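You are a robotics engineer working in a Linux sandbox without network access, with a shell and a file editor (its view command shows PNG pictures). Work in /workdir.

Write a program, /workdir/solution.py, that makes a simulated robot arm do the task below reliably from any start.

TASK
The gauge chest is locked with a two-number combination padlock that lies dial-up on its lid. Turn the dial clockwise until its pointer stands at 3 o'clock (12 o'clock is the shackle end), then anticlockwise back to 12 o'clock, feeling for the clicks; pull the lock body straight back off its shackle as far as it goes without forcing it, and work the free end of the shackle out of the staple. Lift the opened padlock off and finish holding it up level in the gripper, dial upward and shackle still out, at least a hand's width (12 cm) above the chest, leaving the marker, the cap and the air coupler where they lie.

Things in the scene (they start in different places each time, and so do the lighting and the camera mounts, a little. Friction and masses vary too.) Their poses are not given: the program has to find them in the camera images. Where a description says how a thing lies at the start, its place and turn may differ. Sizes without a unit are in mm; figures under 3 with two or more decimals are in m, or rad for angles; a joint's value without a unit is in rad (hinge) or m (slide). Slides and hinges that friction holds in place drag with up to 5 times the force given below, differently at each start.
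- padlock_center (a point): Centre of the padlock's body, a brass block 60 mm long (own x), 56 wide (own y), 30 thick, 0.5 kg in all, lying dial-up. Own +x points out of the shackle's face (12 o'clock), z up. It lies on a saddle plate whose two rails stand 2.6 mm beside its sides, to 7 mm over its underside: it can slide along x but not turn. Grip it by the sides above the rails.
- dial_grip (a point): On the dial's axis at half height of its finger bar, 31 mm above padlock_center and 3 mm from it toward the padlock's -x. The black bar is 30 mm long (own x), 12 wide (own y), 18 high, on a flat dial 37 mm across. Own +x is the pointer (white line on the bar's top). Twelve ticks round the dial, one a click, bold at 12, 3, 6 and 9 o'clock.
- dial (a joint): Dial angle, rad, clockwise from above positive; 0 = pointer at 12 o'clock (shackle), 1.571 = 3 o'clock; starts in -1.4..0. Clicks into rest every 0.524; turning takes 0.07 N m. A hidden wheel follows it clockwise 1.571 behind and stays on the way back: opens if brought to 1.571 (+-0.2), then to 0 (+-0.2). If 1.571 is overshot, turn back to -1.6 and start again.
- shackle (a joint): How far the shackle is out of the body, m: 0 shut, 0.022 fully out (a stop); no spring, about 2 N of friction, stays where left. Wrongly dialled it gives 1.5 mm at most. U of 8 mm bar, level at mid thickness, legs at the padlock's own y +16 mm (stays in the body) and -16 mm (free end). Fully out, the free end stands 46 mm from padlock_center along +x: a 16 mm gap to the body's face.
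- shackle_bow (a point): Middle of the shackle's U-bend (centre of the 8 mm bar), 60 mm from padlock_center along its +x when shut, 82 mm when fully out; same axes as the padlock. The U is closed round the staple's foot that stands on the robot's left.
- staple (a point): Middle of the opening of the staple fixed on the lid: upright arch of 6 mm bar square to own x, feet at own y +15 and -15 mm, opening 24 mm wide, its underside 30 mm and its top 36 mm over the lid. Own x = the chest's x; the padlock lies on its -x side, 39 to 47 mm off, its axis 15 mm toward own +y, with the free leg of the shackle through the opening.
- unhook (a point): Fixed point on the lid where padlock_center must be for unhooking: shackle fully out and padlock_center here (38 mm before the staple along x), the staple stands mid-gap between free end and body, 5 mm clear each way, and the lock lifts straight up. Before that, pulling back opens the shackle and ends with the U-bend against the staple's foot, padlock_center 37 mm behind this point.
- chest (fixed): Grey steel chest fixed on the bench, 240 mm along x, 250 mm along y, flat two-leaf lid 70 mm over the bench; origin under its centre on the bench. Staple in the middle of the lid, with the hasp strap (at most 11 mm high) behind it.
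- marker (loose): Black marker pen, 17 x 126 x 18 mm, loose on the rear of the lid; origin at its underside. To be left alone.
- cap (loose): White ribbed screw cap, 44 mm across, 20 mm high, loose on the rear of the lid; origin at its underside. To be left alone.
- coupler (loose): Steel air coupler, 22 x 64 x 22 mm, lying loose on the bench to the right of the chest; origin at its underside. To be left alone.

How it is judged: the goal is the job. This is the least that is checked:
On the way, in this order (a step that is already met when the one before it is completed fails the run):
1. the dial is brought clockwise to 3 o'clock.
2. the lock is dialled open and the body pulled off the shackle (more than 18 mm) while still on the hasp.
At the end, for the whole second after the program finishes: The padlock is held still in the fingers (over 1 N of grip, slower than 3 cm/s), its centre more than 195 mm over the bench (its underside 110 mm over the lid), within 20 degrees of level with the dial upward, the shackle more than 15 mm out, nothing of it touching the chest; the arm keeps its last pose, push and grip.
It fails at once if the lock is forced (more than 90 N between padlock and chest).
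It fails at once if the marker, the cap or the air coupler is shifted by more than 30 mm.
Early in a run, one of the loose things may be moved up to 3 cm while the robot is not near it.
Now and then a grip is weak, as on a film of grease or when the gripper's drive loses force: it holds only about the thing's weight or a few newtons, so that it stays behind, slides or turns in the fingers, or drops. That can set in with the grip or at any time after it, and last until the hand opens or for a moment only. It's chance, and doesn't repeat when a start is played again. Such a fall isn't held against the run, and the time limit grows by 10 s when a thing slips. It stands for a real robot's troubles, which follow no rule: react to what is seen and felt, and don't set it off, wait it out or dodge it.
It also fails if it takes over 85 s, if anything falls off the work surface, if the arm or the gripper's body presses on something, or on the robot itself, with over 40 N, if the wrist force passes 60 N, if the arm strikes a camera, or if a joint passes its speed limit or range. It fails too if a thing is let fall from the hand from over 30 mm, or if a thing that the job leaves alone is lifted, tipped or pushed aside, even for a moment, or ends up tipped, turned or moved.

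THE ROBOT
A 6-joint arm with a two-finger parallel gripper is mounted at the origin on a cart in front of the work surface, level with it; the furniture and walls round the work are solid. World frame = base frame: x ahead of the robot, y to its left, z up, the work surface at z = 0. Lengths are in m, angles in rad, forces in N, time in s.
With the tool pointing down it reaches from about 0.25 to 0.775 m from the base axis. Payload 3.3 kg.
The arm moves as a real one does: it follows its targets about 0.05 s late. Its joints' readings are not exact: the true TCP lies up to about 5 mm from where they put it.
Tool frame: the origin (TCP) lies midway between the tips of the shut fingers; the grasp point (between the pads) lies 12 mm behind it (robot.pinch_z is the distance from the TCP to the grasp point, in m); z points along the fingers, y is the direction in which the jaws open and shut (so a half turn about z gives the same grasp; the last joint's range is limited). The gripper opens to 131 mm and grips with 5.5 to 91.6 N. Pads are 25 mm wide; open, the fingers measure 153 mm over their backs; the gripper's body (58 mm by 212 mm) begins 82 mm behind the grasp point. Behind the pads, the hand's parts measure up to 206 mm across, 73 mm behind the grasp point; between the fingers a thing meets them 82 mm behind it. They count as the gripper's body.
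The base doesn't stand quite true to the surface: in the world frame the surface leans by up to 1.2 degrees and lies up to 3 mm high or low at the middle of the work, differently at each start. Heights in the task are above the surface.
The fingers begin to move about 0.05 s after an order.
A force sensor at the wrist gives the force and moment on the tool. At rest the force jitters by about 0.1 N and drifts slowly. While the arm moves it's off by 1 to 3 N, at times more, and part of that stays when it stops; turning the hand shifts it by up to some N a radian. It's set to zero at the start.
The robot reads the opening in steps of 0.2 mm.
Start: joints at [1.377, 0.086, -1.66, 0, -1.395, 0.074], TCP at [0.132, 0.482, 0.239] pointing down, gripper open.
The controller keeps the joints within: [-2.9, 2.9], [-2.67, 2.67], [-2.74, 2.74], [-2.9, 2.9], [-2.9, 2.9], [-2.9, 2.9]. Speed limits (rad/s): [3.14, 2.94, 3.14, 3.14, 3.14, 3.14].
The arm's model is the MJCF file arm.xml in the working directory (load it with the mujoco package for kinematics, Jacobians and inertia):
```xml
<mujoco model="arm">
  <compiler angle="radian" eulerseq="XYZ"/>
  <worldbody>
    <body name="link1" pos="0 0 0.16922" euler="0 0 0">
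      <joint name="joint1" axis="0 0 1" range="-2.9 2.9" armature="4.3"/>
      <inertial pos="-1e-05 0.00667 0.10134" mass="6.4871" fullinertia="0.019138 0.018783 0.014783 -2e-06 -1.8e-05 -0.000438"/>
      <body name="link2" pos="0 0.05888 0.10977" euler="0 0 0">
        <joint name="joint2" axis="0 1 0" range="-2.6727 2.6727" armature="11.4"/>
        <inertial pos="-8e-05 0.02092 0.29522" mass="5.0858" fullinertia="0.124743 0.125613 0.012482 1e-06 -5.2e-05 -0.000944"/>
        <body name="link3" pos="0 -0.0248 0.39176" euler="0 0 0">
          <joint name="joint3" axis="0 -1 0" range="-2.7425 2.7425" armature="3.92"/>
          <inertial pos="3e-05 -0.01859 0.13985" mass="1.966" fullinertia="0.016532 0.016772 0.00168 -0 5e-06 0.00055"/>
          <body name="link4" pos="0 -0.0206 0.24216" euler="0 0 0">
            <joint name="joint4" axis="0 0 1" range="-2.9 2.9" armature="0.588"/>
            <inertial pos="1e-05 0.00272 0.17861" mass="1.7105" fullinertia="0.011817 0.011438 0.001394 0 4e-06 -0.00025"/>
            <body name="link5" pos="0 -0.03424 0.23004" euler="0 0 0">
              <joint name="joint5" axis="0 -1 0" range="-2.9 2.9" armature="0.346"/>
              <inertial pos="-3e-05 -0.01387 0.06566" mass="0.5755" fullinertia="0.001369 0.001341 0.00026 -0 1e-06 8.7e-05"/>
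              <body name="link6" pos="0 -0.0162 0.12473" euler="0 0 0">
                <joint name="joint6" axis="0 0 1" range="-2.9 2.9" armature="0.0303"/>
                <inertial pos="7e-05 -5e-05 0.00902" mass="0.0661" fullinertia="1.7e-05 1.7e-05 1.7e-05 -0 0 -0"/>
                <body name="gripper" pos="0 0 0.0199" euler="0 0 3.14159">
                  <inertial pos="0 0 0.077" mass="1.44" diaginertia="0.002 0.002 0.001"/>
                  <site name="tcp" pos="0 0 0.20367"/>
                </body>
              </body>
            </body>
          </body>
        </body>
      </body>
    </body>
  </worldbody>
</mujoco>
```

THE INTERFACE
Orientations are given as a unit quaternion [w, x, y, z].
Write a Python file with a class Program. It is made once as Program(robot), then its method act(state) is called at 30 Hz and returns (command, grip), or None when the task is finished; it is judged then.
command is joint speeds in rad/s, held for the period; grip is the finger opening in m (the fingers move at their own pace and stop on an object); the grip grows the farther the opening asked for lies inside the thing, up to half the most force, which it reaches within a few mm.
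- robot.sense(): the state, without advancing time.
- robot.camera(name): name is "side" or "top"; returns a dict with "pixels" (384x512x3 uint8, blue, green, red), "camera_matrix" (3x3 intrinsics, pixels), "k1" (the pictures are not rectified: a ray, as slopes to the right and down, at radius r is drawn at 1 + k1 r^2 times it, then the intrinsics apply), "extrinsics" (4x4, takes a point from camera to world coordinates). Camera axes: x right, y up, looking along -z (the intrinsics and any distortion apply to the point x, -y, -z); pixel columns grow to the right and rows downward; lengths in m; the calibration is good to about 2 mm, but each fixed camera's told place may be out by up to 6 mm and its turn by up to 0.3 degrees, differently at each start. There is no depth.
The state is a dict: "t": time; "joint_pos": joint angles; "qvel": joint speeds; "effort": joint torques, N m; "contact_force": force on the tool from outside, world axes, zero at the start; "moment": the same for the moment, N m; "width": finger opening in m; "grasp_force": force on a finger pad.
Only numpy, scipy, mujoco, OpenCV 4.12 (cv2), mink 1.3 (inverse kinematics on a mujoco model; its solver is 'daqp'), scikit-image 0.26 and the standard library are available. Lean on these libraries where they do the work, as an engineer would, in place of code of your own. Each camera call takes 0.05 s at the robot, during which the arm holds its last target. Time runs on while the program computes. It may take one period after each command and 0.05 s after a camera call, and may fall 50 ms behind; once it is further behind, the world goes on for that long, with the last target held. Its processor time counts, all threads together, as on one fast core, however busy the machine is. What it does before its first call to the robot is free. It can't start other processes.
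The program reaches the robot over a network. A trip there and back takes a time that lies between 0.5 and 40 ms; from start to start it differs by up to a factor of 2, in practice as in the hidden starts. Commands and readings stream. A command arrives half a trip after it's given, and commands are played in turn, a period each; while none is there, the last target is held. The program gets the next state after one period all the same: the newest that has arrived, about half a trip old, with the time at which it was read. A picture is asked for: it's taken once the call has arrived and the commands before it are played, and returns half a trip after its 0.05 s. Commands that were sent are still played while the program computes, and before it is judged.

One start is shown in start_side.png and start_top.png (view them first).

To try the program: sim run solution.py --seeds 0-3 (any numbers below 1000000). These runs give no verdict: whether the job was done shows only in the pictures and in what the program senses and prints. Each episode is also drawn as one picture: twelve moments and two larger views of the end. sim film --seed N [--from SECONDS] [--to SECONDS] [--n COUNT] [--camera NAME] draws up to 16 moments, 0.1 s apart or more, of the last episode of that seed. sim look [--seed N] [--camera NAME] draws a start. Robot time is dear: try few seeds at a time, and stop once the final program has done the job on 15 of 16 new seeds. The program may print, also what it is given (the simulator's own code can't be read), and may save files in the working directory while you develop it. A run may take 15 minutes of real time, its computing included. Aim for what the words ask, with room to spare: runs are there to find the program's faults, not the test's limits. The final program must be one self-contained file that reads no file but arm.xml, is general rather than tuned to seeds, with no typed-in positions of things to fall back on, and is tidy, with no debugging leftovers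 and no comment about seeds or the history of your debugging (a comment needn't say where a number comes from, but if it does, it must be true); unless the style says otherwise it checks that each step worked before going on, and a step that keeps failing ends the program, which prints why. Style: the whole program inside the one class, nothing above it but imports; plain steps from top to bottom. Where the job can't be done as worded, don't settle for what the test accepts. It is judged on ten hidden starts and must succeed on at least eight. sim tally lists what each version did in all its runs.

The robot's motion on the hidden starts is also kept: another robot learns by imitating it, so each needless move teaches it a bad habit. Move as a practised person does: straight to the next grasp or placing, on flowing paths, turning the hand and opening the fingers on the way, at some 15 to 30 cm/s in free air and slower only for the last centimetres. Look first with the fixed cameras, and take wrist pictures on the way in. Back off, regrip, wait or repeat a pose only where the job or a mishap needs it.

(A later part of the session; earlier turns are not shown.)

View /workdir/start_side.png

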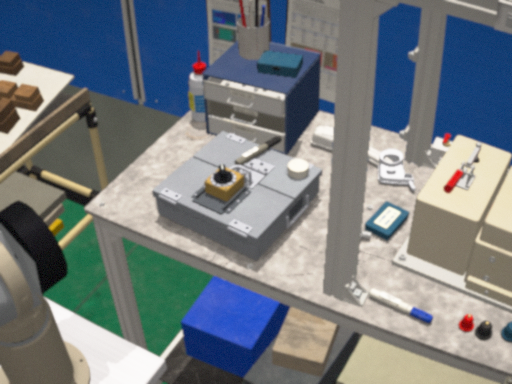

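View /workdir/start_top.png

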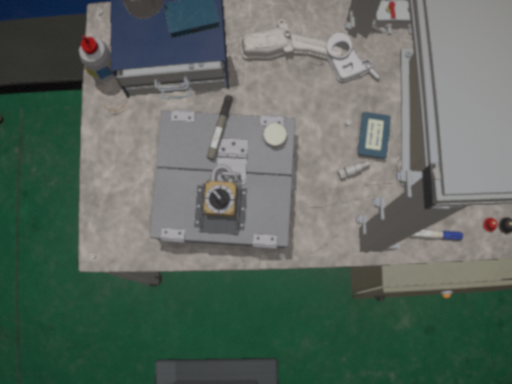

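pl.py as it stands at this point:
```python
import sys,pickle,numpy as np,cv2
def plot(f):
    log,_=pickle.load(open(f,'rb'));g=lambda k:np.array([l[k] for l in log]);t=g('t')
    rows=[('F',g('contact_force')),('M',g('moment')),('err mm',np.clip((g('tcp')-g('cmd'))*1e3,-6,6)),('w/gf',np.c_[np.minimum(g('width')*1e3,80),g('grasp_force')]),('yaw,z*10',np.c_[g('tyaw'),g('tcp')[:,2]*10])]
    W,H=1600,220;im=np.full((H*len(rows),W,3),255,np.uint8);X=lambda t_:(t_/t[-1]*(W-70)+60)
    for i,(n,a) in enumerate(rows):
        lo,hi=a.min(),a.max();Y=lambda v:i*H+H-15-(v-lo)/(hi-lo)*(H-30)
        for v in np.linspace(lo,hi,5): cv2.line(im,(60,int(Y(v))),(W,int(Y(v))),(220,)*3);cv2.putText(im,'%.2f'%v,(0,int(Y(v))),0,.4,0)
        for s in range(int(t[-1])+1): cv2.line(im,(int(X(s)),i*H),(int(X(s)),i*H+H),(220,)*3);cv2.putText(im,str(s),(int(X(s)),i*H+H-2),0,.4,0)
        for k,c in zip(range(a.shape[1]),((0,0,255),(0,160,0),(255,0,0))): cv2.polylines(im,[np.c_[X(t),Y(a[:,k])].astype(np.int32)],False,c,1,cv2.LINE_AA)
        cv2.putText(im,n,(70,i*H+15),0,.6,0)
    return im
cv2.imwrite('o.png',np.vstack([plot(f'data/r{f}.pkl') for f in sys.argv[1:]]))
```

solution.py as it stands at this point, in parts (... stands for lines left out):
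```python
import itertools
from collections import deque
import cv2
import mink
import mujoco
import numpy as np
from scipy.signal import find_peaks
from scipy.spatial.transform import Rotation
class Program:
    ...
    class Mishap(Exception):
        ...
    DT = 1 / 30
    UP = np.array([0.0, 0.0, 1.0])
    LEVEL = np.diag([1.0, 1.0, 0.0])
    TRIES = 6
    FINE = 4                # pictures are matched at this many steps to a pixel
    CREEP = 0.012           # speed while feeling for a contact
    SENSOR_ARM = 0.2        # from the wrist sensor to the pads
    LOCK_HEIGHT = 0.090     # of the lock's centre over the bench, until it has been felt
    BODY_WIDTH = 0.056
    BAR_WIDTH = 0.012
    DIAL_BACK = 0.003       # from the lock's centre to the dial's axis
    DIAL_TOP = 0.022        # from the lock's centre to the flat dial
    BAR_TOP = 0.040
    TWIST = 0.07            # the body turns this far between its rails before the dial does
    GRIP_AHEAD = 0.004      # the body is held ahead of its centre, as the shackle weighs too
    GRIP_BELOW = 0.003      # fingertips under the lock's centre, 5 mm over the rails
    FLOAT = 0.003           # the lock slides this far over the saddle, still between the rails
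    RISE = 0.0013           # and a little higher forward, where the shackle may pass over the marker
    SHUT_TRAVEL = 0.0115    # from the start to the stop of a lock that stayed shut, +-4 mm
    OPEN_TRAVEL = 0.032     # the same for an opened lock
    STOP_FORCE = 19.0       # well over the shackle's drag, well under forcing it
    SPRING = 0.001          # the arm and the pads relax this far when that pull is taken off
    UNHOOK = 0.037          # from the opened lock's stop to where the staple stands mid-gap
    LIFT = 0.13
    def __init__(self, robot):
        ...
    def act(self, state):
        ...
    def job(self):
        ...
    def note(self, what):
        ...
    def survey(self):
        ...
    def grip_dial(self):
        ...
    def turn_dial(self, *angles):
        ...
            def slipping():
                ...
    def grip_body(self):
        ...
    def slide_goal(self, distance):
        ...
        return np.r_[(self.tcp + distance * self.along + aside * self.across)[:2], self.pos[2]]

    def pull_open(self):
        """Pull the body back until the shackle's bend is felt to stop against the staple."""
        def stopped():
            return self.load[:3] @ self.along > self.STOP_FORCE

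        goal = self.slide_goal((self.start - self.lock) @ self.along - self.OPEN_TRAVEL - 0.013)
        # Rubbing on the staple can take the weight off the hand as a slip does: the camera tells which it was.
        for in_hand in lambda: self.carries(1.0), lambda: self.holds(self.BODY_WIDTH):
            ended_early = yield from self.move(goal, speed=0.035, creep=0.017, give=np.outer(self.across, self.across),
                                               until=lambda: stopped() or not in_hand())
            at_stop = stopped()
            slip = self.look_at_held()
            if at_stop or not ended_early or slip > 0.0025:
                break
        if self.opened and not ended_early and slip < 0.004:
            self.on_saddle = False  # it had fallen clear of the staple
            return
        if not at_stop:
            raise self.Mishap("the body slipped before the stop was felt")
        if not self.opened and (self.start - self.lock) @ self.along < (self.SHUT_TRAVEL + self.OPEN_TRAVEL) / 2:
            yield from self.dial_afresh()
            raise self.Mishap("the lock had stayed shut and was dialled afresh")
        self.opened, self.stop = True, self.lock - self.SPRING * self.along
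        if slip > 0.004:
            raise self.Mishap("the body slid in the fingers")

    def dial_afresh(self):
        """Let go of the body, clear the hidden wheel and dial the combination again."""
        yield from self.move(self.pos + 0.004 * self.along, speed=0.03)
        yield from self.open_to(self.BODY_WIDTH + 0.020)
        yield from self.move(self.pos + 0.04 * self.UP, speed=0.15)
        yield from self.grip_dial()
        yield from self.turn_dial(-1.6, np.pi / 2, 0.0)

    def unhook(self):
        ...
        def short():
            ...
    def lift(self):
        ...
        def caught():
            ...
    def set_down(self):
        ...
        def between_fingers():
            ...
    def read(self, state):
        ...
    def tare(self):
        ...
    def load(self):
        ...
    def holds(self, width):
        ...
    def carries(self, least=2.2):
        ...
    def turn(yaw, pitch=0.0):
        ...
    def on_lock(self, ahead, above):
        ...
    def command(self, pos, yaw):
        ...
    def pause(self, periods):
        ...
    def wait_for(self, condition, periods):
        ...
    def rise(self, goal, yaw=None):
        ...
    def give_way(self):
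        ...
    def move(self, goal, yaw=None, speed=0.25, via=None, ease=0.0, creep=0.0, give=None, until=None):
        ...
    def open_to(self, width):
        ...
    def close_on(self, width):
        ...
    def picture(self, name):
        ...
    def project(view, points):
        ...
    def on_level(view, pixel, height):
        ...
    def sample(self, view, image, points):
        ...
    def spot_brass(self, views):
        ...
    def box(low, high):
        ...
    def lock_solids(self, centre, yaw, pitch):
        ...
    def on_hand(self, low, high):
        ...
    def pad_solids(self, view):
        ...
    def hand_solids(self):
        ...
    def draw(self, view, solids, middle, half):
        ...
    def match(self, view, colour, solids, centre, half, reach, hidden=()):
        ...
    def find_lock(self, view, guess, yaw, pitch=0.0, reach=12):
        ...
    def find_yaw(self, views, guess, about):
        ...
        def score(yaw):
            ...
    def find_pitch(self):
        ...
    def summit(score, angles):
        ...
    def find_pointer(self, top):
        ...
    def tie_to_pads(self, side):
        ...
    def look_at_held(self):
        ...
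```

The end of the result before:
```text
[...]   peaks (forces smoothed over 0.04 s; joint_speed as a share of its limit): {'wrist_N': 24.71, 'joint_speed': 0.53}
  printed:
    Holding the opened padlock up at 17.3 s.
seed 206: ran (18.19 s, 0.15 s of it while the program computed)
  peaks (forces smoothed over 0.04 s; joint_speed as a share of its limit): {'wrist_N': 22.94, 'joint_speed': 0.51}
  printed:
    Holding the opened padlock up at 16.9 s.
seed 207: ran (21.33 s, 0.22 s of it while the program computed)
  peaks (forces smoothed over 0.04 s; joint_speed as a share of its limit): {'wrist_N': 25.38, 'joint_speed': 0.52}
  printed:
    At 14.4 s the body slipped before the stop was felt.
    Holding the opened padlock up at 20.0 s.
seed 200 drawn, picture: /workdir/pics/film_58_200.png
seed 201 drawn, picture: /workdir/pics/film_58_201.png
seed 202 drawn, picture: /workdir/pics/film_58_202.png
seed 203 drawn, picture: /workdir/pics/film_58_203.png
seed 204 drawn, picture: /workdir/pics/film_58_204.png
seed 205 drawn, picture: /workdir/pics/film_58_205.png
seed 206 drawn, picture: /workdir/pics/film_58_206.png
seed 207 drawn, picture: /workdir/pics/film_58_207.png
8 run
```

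```bash
cd /workdir; sim run dev.py --seeds 202; sim run dev.py --seeds 207; sim film --seed 207 --from 12 --to 15 --n 4 >/dev/null
```

```text
seed 202: ran (18.33 s, 0.14 s of it while the program computed)
  peaks (forces smoothed over 0.04 s; joint_speed as a share of its limit): {'wrist_N': 24.69, 'joint_speed': 0.51}
  printed:
    survey [511.6 -18.5  90. ] 0.193 -0.975
    pads 0.971 [-2.6 -0.8]
    clicks [ 5 18 26 36 46] [14.  6.  7.  8. 13.]
    clicks [ 5 19 28] [ 5. 11. 10.]
    dialled [511.  -16.9  89. ] [ 0.4 -0.1  0. ]
     look 12.3 0.989 slip 2.2 held [-6.5  0.8  2.6] from start [-4.   1.   3.1] F [-0.1  0.1 -5.5]
     look 14.2 0.99 slip 0.3 held [-6.8  0.8  2.6] from start [-32.1   1.1   5.5] F [ 21.1  -0.5 -13.5]
     look 15.3 0.989 slip 0.5 held [-6.2  0.9  2.6] from start [5.1 0.3 4.4] F [ 0.1 -0.1 -5.6]
     look 17.0 0.948 slip 2.4 held [-3.9  0.5  2.6] from start [  7.7  -0.4 136.2] F [ 0.1 -0.  -5.6]
     pitch -0.057
    Holding the opened padlock up at 17.0 s.
    /workdir/data/r7956.pkl
seed 202 drawn, picture: /workdir/pics/film_59_202.png
1 run
seed 207: ran (20.77 s, 0.28 s of it while the program computed)
  peaks (forces smoothed over 0.04 s; joint_speed as a share of its limit): {'wrist_N': 22.1, 'joint_speed': 0.52}
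  printed:
    survey [507.7  -9.2  90. ] -0.229 -0.984
    pads 0.941 [-3.8  3.7]
    clicks [ 7 17 27 36 46] [28. 16. 30. 17. 39.]
    clicks [ 9 19 30] [36. 17. 29.]
    dialled [517.9  -6.2  93. ] [-0.5 -2.8  0. ]
     look 12.1 0.985 slip 3.6 held [-7.7  1.3  2.6] from start [-4.1 -1.7  4.4] F [ 0.3  0.1 -4.5]
     look 12.5 0.987 slip 2.3 held [-8.  -1.   2.6] from start [-11.2  -4.8   4.3] F [ 1.8  0.5 -0.4]
     look 14.4 0.988 slip 2.5 held [-10.2  -2.2   2.6] from start [-39.5  -4.3   4.9] F [21.3 -1.1 -7.5]
     look 14.8 0.987 slip 0.6 held [-10.7  -2.    2.6] from start [-36.3  -2.8   4.4] F [-10.5  -2.5  17.1]
    At 14.8 s the lock did not arrive at the gap.
     refound 0.984 [-32.2   1.5   0. ] 0.0 True
     look 16.9 0.987 slip 0.5 held [-4.5  1.8  2.5] from start [-33.5   1.9   2.6] F [-0.  -0.8 -5.7]
     look 17.7 0.988 slip 0.2 held [-4.4  2.   2.5] from start [-2.8  0.1  4.7] F [-0.1 -0.  -5.7]
     look 19.4 0.98 slip 2.0 held [-2.5  2.8  2.5] from start [ -0.7   0.4 136.2] F [-0.   0.2 -5.9]
     pitch -0.043
    Holding the opened padlock up at 19.5 s.
    /workdir/data/r88919.pkl
seed 207 drawn, picture: /workdir/pics/film_60_207.png
1 run
```

```bash
cd /workdir; python pl.py 88919; python - <<'E'
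import pickle,numpy as np
np.set_printoptions(precision=1,suppress=True)
for l in pickle.load(open('data/r88919.pkl','rb'))[0]:
    if 11.2<l['t']<12.8: print(round(l['t'],2),l['tcp']*1e3,l['contact_force'],l['moment']*10,round(l['width']*1e3,1),round(l['grasp_force'],1))
E
```

```text
11.22 [521.7  -9.9  90.4] [-2.4 -1.   1. ] [-1.1  1.4  0.1] 56.0 45.3
11.26 [521.7  -9.9  90.4] [-2.4 -1.   1. ] [-1.   1.3  0.2] 56.0 45.3
11.29 [521.7  -9.9  90.4] [-2.5 -1.   1. ] [-0.9  1.3  0. ] 56.0 45.3
11.32 [521.7  -9.9  90.4] [-2.4 -1.1  0.9] [-0.9  1.4  0.2] 56.0 45.3
11.36 [521.7  -9.9  90.4] [-2.6 -0.9  1.1] [-0.9  1.4  0.2] 56.0 45.3
11.39 [521.7  -9.9  90.4] [-2.5 -0.9  1. ] [-0.9  1.4  0.2] 56.0 45.3
11.43 [521.7  -9.9  90.4] [-2.5 -1.   1.1] [-1.   1.5  0.1] 56.0 45.3
11.46 [521.7  -9.9  90.4] [-2.7 -1.1  1.1] [-1.   1.3  0.2] 56.0 45.3
11.49 [521.7  -9.9  90.4] [-2.5 -0.9  1. ] [-1.   1.3  0.1] 56.0 45.3
11.53 [521.7  -9.9  90.4] [-2.4 -1.   1.1] [-1.   1.3  0.1] 56.0 45.3
11.56 [521.7  -9.9  90.4] [-2.5 -1.   1.1] [-1.   1.4  0.1] 56.0 45.3
11.59 [521.7  -9.9  90.4] [-2.1 -1.   0.7] [-0.9  0.4  0.1] 56.0 45.3
11.62 [521.6  -9.9  90.4] [ 0.7 -1.  -0.8] [-0.4 -5.5  0.5] 56.0 45.3
11.66 [521.3  -9.9  90.4] [ 0.1 -0.9 -2.9] [ 0.4 -4.7  0.1] 56.0 45.3
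11.69 [520.3 -10.   90.5] [-2.1 -0.8 -6.2] [-0.4  0.3  0.5] 56.0 45.3
11.72 [519.3 -10.   90.9] [-2.8 -0.7 -6. ] [-0.3  1.1  0.4] 56.0 45.3
11.76 [518.6 -10.1  91.3] [-3.2 -0.7 -6.2] [-0.4  1.3  0.4] 56.0 45.3
11.79 [518.4 -10.1  92.1] [-2.6 -1.1 -6.1] [-0.4  1.1  0.3] 56.0 45.3
11.82 [518.6 -10.1  93.1] [-2.7 -0.9 -5.9] [-0.5  1.1  0.5] 56.0 45.3
11.86 [519.2 -10.   94.1] [-2.3 -0.7 -4.9] [-0.4  0.7  0.4] 56.0 45.3
11.89 [519.7 -10.   94.7] [-1.9 -0.7 -4.9] [-0.2 -0.1  0.4] 56.0 45.3
11.93 [519.8 -10.   94.8] [-2.  -0.7 -5.6] [-0.3  0.   0.4] 56.0 45.3
11.96 [519.8 -10.   94.8] [-1.8 -0.9 -5.4] [-0.3 -0.   0.3] 56.0 45.3
11.99 [520.7 -10.   94.8] [-3.  -0.7 -6. ] [-0.3  1.   0.3] 56.0 45.3
12.08 [520.9 -10.   94.8] [ -0.1  -0.8 -10.2] [-0.3 -3.   0.3] 55.8 45.8
12.12 [521.1  -9.9  94.8] [-1.2 -1.  -4.5] [-0.8 -0.9  0.3] 55.6 45.8
12.15 [521.2 -10.   94.8] [-2.7 -0.8 -6.3] [-0.3  1.   0.3] 55.6 45.8
12.18 [521.4  -9.9  94.8] [-2.4 -0.9 -5.9] [-0.1  0.7  0.3] 55.6 45.8
12.22 [521.6  -9.9  94.8] [-1.6 -0.9 -5.2] [-0.3 -0.3  0.5] 55.6 45.8
12.25 [521.5  -9.9  94.7] [ 0.  -1.1 -2.4] [-0.9 -3.1  0.7] 55.6 45.8
12.28 [521.3  -9.9  94.6] [ 1.5 -0.9 -0.9] [-0.9 -5.5  0.7] 55.6 45.8
12.32 [520.7 -10.   94.7] [ 1.5 -0.7 -1.3] [-0.5 -5.3  0.7] 55.6 45.8
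12.35 [519.5 -10.   94.7] [ 1.  -0.7 -0.9] [-0.6 -5.   0.7] 55.6 45.8
12.38 [518.  -10.1  94.7] [ 1.1 -1.   0.3] [-1.5 -5.5  0.9] 55.6 45.8
12.42 [513.9  -9.3  94.7] [ 1.3 -1.2  0.5] [-2.3 -5.9  0.9] 55.6 45.8
12.52 [513.3  -9.1  94.7] [-0.3 -1.5 -0.3] [-3.3 -3.3  1.2] 55.6 45.8
12.55 [513.1  -8.9  94.7] [ 0.1 -3.2  0.5] [-6.6 -2.6  1.4] 55.6 45.8
12.58 [513.   -8.8  94.7] [-0.2 -4.1  1.7] [-9.5 -1.8  2. ] 55.8 45.8
12.62 [513.   -8.6  94.6] [ 1.7 -5.1  3.8] [-11.1  -5.    2.2] 55.8 45.8
12.65 [512.8  -8.4  94.6] [ 2.  -5.2  4.4] [-11.6  -5.5   2.2] 55.8 45.8
12.68 [512.5  -8.1  94.7] [ 3.  -4.6  5. ] [-9.9 -7.5  2.2] 55.8 45.8
12.72 [512.   -7.8  94.7] [ 3.6 -3.4  4.4] [-7.6 -8.9  1.8] 55.6 45.8
12.75 [511.2  -7.5  94.7] [ 3.6 -2.5  4.2] [-5.4 -9.3  1.6] 55.6 45.8
12.78 [510.4  -7.1  94.8] [ 4.8 -3.8  3.5] [ -8.  -12.8   1. ] 55.6 45.8
```

```bash
cd /workdir; python - <<'E'
s=open('solution.py').read()
i=s.index("        goal = self.slide_goal((self.start");j=s.index("    def dial_afresh")
s=s[:i]+'''        # Rubbing on the staple bears some of the lock's weight, so only the loss of nearly all of it means a slip.
        goal = self.slide_goal((self.start - self.lock) @ self.along - self.OPEN_TRAVEL - 0.016)
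        ended_early = yield from self.move(goal, speed=0.035, creep=0.020, give=np.outer(self.across, self.across),
                                           until=lambda: stopped() or not self.carries(1.0))
        at_stop = stopped()
        if self.look_at_held() > 0.0025 or ended_early and not at_stop:
            raise self.Mishap("the body slipped in the pull")
        if not at_stop:
            if not self.opened:
                raise self.Mishap("no stop was felt")
            self.on_saddle = False  # it had fallen clear of the staple
        elif not self.opened and (self.start - self.lock) @ self.along < (self.SHUT_TRAVEL + self.OPEN_TRAVEL) / 2:
            yield from self.dial_afresh()
            raise self.Mishap("the lock had stayed shut and was dialled afresh")
        else:
            self.opened, self.stop = True, self.lock - self.SPRING * self.along

'''+s[j:]
open('solution.py','w').write(s)
E
python -m pyflakes solution.py 2>/dev/null; md5sum solution.py; sim run solution.py --seeds 300-307 | grep -v drawn
```

```text
cb158026fc09950be07adbe518cb8bb0  solution.py
seed 300: ran (18.0 s, 0.17 s of it while the program computed)
  peaks (forces smoothed over 0.04 s; joint_speed as a share of its limit): {'wrist_N': 23.86, 'joint_speed': 0.52}
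  printed:
    Holding the opened padlock up at 16.7 s.
seed 301: ran (18.79 s, 0.17 s of it while the program computed)
  peaks (forces smoothed over 0.04 s; joint_speed as a share of its limit): {'wrist_N': 23.78, 'joint_speed': 0.53}
  printed:
    Holding the opened padlock up at 17.5 s.
seed 302: ran (17.82 s, 0.17 s of it while the program computed)
  peaks (forces smoothed over 0.04 s; joint_speed as a share of its limit): {'wrist_N': 23.58, 'joint_speed': 0.52}
  printed:
    Holding the opened padlock up at 16.5 s.
seed 303: ran (19.03 s, 0.16 s of it while the program computed)
  peaks (forces smoothed over 0.04 s; joint_speed as a share of its limit): {'wrist_N': 23.45, 'joint_speed': 0.51}
  printed:
    Holding the opened padlock up at 17.7 s.
seed 304: ran (18.31 s, 0.14 s of it while the program computed)
  peaks (forces smoothed over 0.04 s; joint_speed as a share of its limit): {'wrist_N': 25.25, 'joint_speed': 0.52}
  printed:
    Holding the opened padlock up at 17.0 s.
seed 305: ran (18.22 s, 0.12 s of it while the program computed)
  peaks (forces smoothed over 0.04 s; joint_speed as a share of its limit): {'wrist_N': 23.22, 'joint_speed': 0.51}
  printed:
    Holding the opened padlock up at 16.9 s.
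seed 306: ran (18.66 s, 0.12 s of it while the program computed)
  peaks (forces smoothed over 0.04 s; joint_speed as a share of its limit): {'wrist_N': 24.32, 'joint_speed': 0.51}
  printed:
    Holding the opened padlock up at 17.4 s.
seed 307: ran (17.78 s, 0.15 s of it while the program computed)
  peaks (forces smoothed over 0.04 s; joint_speed as a share of its limit): {'wrist_N': 21.29, 'joint_speed': 0.52}
  printed:
    Holding the opened padlock up at 16.5 s.
8 run
```

```bash
cd /workdir; sim run solution.py --seeds 308-315 | grep -v drawn; python - <<'E'
import cv2,glob,numpy as np
A=[];B=[]
for s in range(300,316):
    i=cv2.imread(glob.glob(f'pics/film_*_{s}.png')[0]);e=i[675:,600:]
    c=e[90:330,140:420].copy();cv2.putText(c,str(s),(4,18),0,.6,(0,255,255),2);A.append(cv2.resize(c,None,fx=1.7,fy=1.7,interpolation=cv2.INTER_CUBIC))
    a,b=i[:225,:300],i[450:675,900:]
    B.append(cv2.resize(np.dstack([a[...,1],b[...,1],b[...,1]])[75:165,100:220],None,fx=4,fy=4,interpolation=cv2.INTER_CUBIC))
g=lambda L:np.vstack([np.hstack(L[k:k+4]) for k in range(0,16,4)])
cv2.imwrite('o.png',g(A));cv2.imwrite('o2.png',g(B))
E
```

View /workdir/o.png

View /workdir/o2.png

```text
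seed 308: ran (18.12 s, 0.15 s of it while the program computed)
  peaks (forces smoothed over 0.04 s; joint_speed as a share of its limit): {'wrist_N': 23.16, 'joint_speed': 0.52}
  printed:
    Holding the opened padlock up at 16.8 s.
seed 309: ran (20.38 s, 0.23 s of it while the program computed)
  peaks (forces smoothed over 0.04 s; joint_speed as a share of its limit): {'wrist_N': 24.7, 'joint_speed': 0.55}
  printed:
    At 12.4 s the lock's weight did not come onto the hand.
    Holding the opened padlock up at 19.1 s.
seed 310: ran (20.34 s, 0.25 s of it while the program computed)
  peaks (forces smoothed over 0.04 s; joint_speed as a share of its limit): {'wrist_N': 23.82, 'joint_speed': 0.53}
  printed:
    At 12.4 s the lock's weight did not come onto the hand.
    Holding the opened padlock up at 19.0 s.
seed 311: ran (18.27 s, 0.14 s of it while the program computed)
  peaks (forces smoothed over 0.04 s; joint_speed as a share of its limit): {'wrist_N': 24.06, 'joint_speed': 0.51}
  printed:
    Holding the opened padlock up at 17.0 s.
seed 312: ran (18.2 s, 0.17 s of it while the program computed)
  peaks (forces smoothed over 0.04 s; joint_speed as a share of its limit): {'wrist_N': 23.13, 'joint_speed': 0.52}
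  printed:
    Holding the opened padlock up at 16.9 s.
seed 313: ran (18.27 s, 0.17 s of it while the program computed)
  peaks (forces smoothed over 0.04 s; joint_speed as a share of its limit): {'wrist_N': 24.22, 'joint_speed': 0.51}
  printed:
    Holding the opened padlock up at 17.0 s.
seed 314: ran (18.24 s, 0.17 s of it while the program computed)
  peaks (forces smoothed over 0.04 s; joint_speed as a share of its limit): {'wrist_N': 24.83, 'joint_speed': 0.52}
  printed:
    Holding the opened padlock up at 16.9 s.
seed 315: ran (17.91 s, 0.17 s of it while the program computed)
  peaks (forces smoothed over 0.04 s; joint_speed as a share of its limit): {'wrist_N': 23.98, 'joint_speed': 0.54}
  printed:
    Holding the opened padlock up at 16.6 s.
8 run
```

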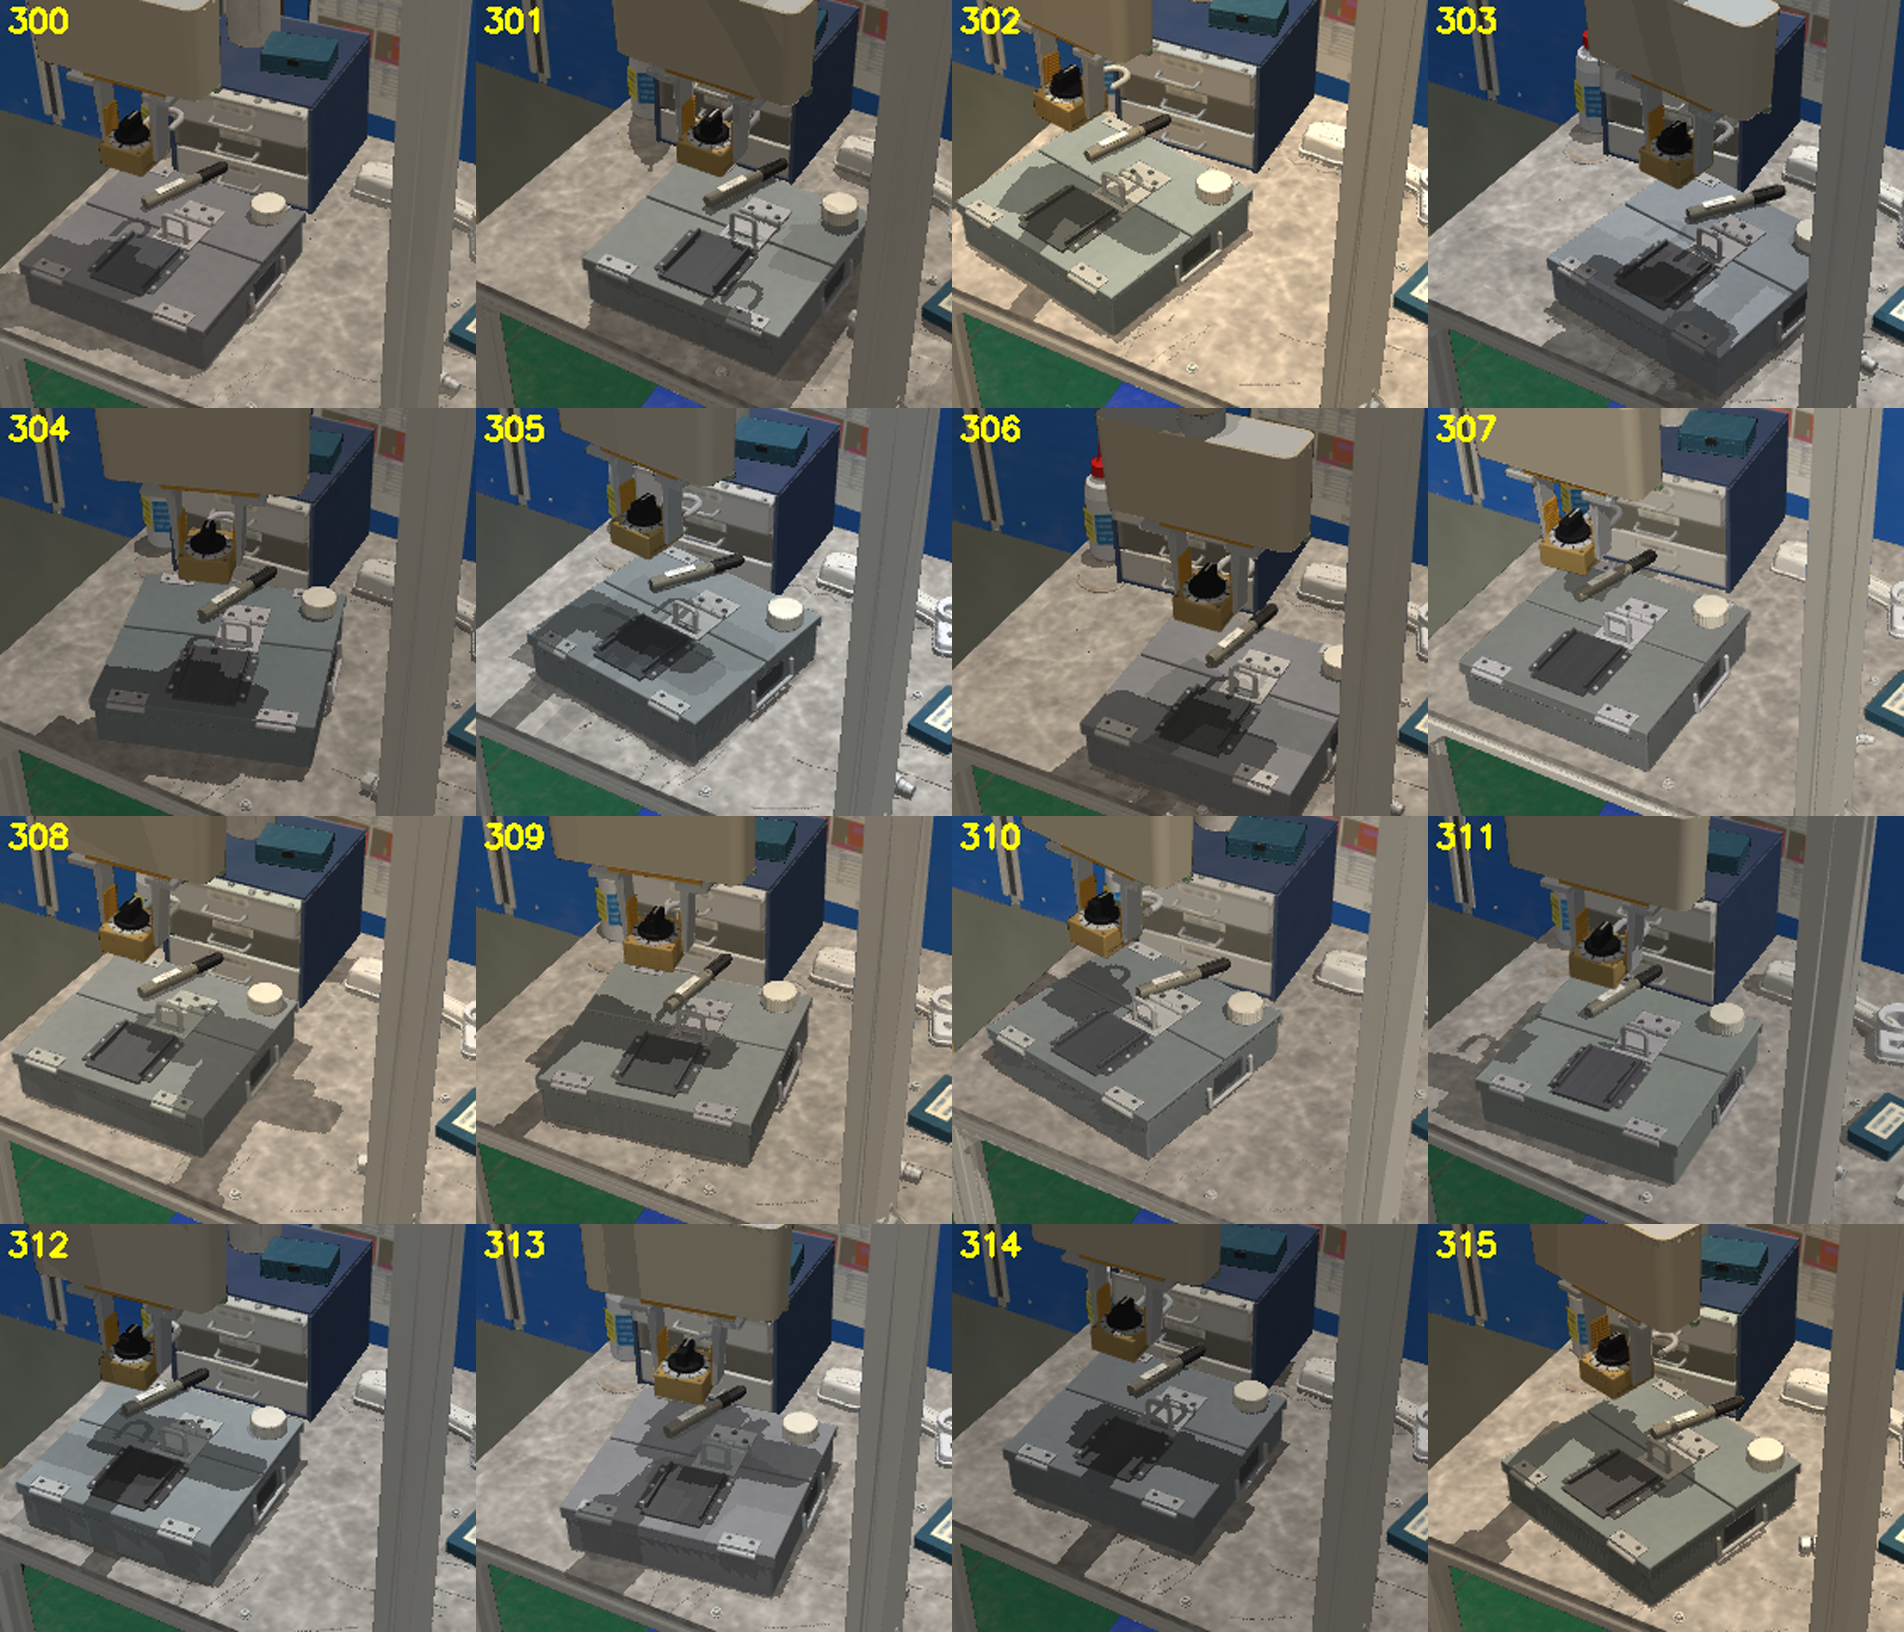

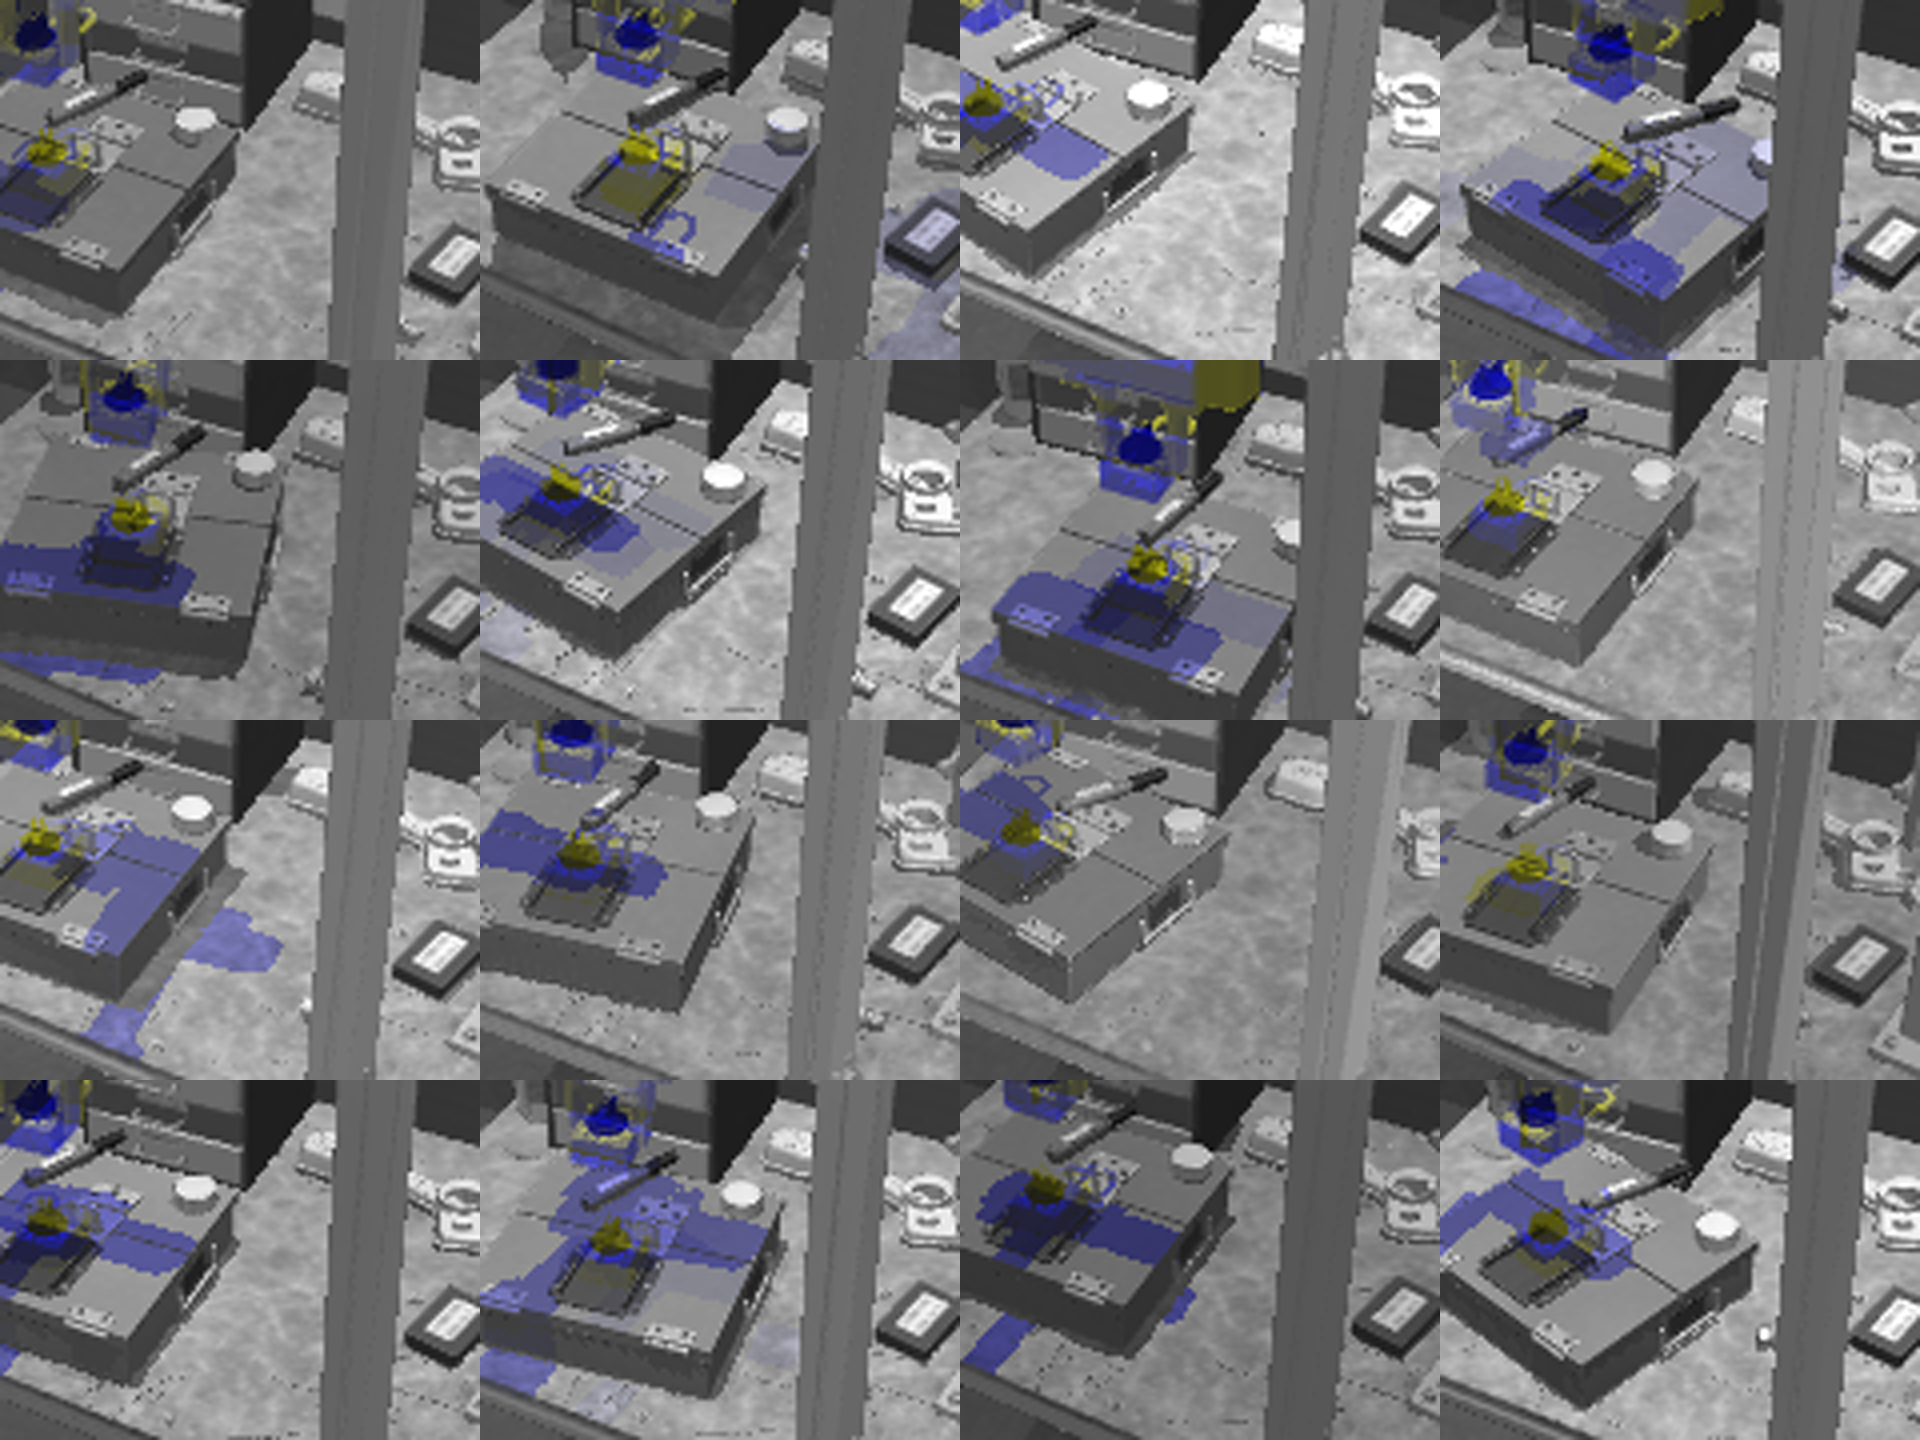

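```bash
cd /workdir; md5sum solution.py; grep -nEi "seed|debug|pickle|open\(|print\(" solution.py; mkdir -p dev && mv -f v[0-9]*.py f_*.py dev.py grab.py probe.py mkfault.py pl.py util.py vis.py *.bak o*.png o[12].txt old1.pkl data dev/ 2>/dev/null; rm -rf __pycache__; ls; python -B -c "import solution; solution.Program(None); print('loads')"
```

```bash
cd /workdir; sim tally
```

```text
cb158026fc09950be07adbe518cb8bb0  solution.py
70:            print(f"Giving up at {state['t']:.1f} s: {reason}.")
86:                    yield from self.pull_open()
90:                print(f"Holding the opened padlock up at {self.state['t']:.1f} s.")
98:        print(f"At {self.state['t']:.1f} s {what}.")
207:    def pull_open(self):
arm.xml
dev
pics
solution.py
start_side.png
start_top.png
loads
```

```text
versions 1-9: 30 runs
version 10, f_dropmid.py: 1 runs, on seeds 12; peak wrist force 13 N, highest fall 0 mm, largest shift of a thing to be left alone 0 mm
version 11, f_wrong.py: 1 runs, on seeds 13; peak wrist force 30 N, highest fall 1 mm, largest shift of a thing to be left alone 0 mm
version 12, f_pull.py: 1 runs, on seeds 8; peak wrist force 23 N, highest fall 0 mm, largest shift of a thing to be left alone 0 mm
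version 13, f_unhook.py: 1 runs, on seeds 9; peak wrist force 26 N, highest fall 0 mm, largest shift of a thing to be left alone 0 mm
version 14, f_drop.py: 3 runs, on seeds 11-13; peak wrist force 25 N, highest fall 87 mm, largest shift of a thing to be left alone 2 mm
version 15, f_dropmid.py: 2 runs, on seeds 14-15; peak wrist force 24 N, highest fall 40 mm, largest shift of a thing to be left alone 0 mm
version 16, f_light.py: 1 runs, on seeds 16; peak wrist force 24 N, highest fall 0 mm, largest shift of a thing to be left alone 0 mm
version 17, f_pull.py: 1 runs, on seeds 12; peak wrist force 24 N, highest fall 0 mm, largest shift of a thing to be left alone 0 mm
version 18, solution.py: 8 runs, on seeds 100-107; peak wrist force 25 N, highest fall 0 mm, largest shift of a thing to be left alone 0 mm
version 19, f_early.py: 3 runs, on seeds 100-102; peak wrist force 26 N, highest fall 1 mm, largest shift of a thing to be left alone 0 mm
version 20, solution.py: 8 runs, on seeds 200-207; peak wrist force 26 N, highest fall 0 mm, largest shift of a thing to be left alone 0 mm
version 21, solution.py as it stands: 16 runs, on seeds 300-315; peak wrist force 25 N, highest fall 0 mm, largest shift of a thing to be left alone 0 mm
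```

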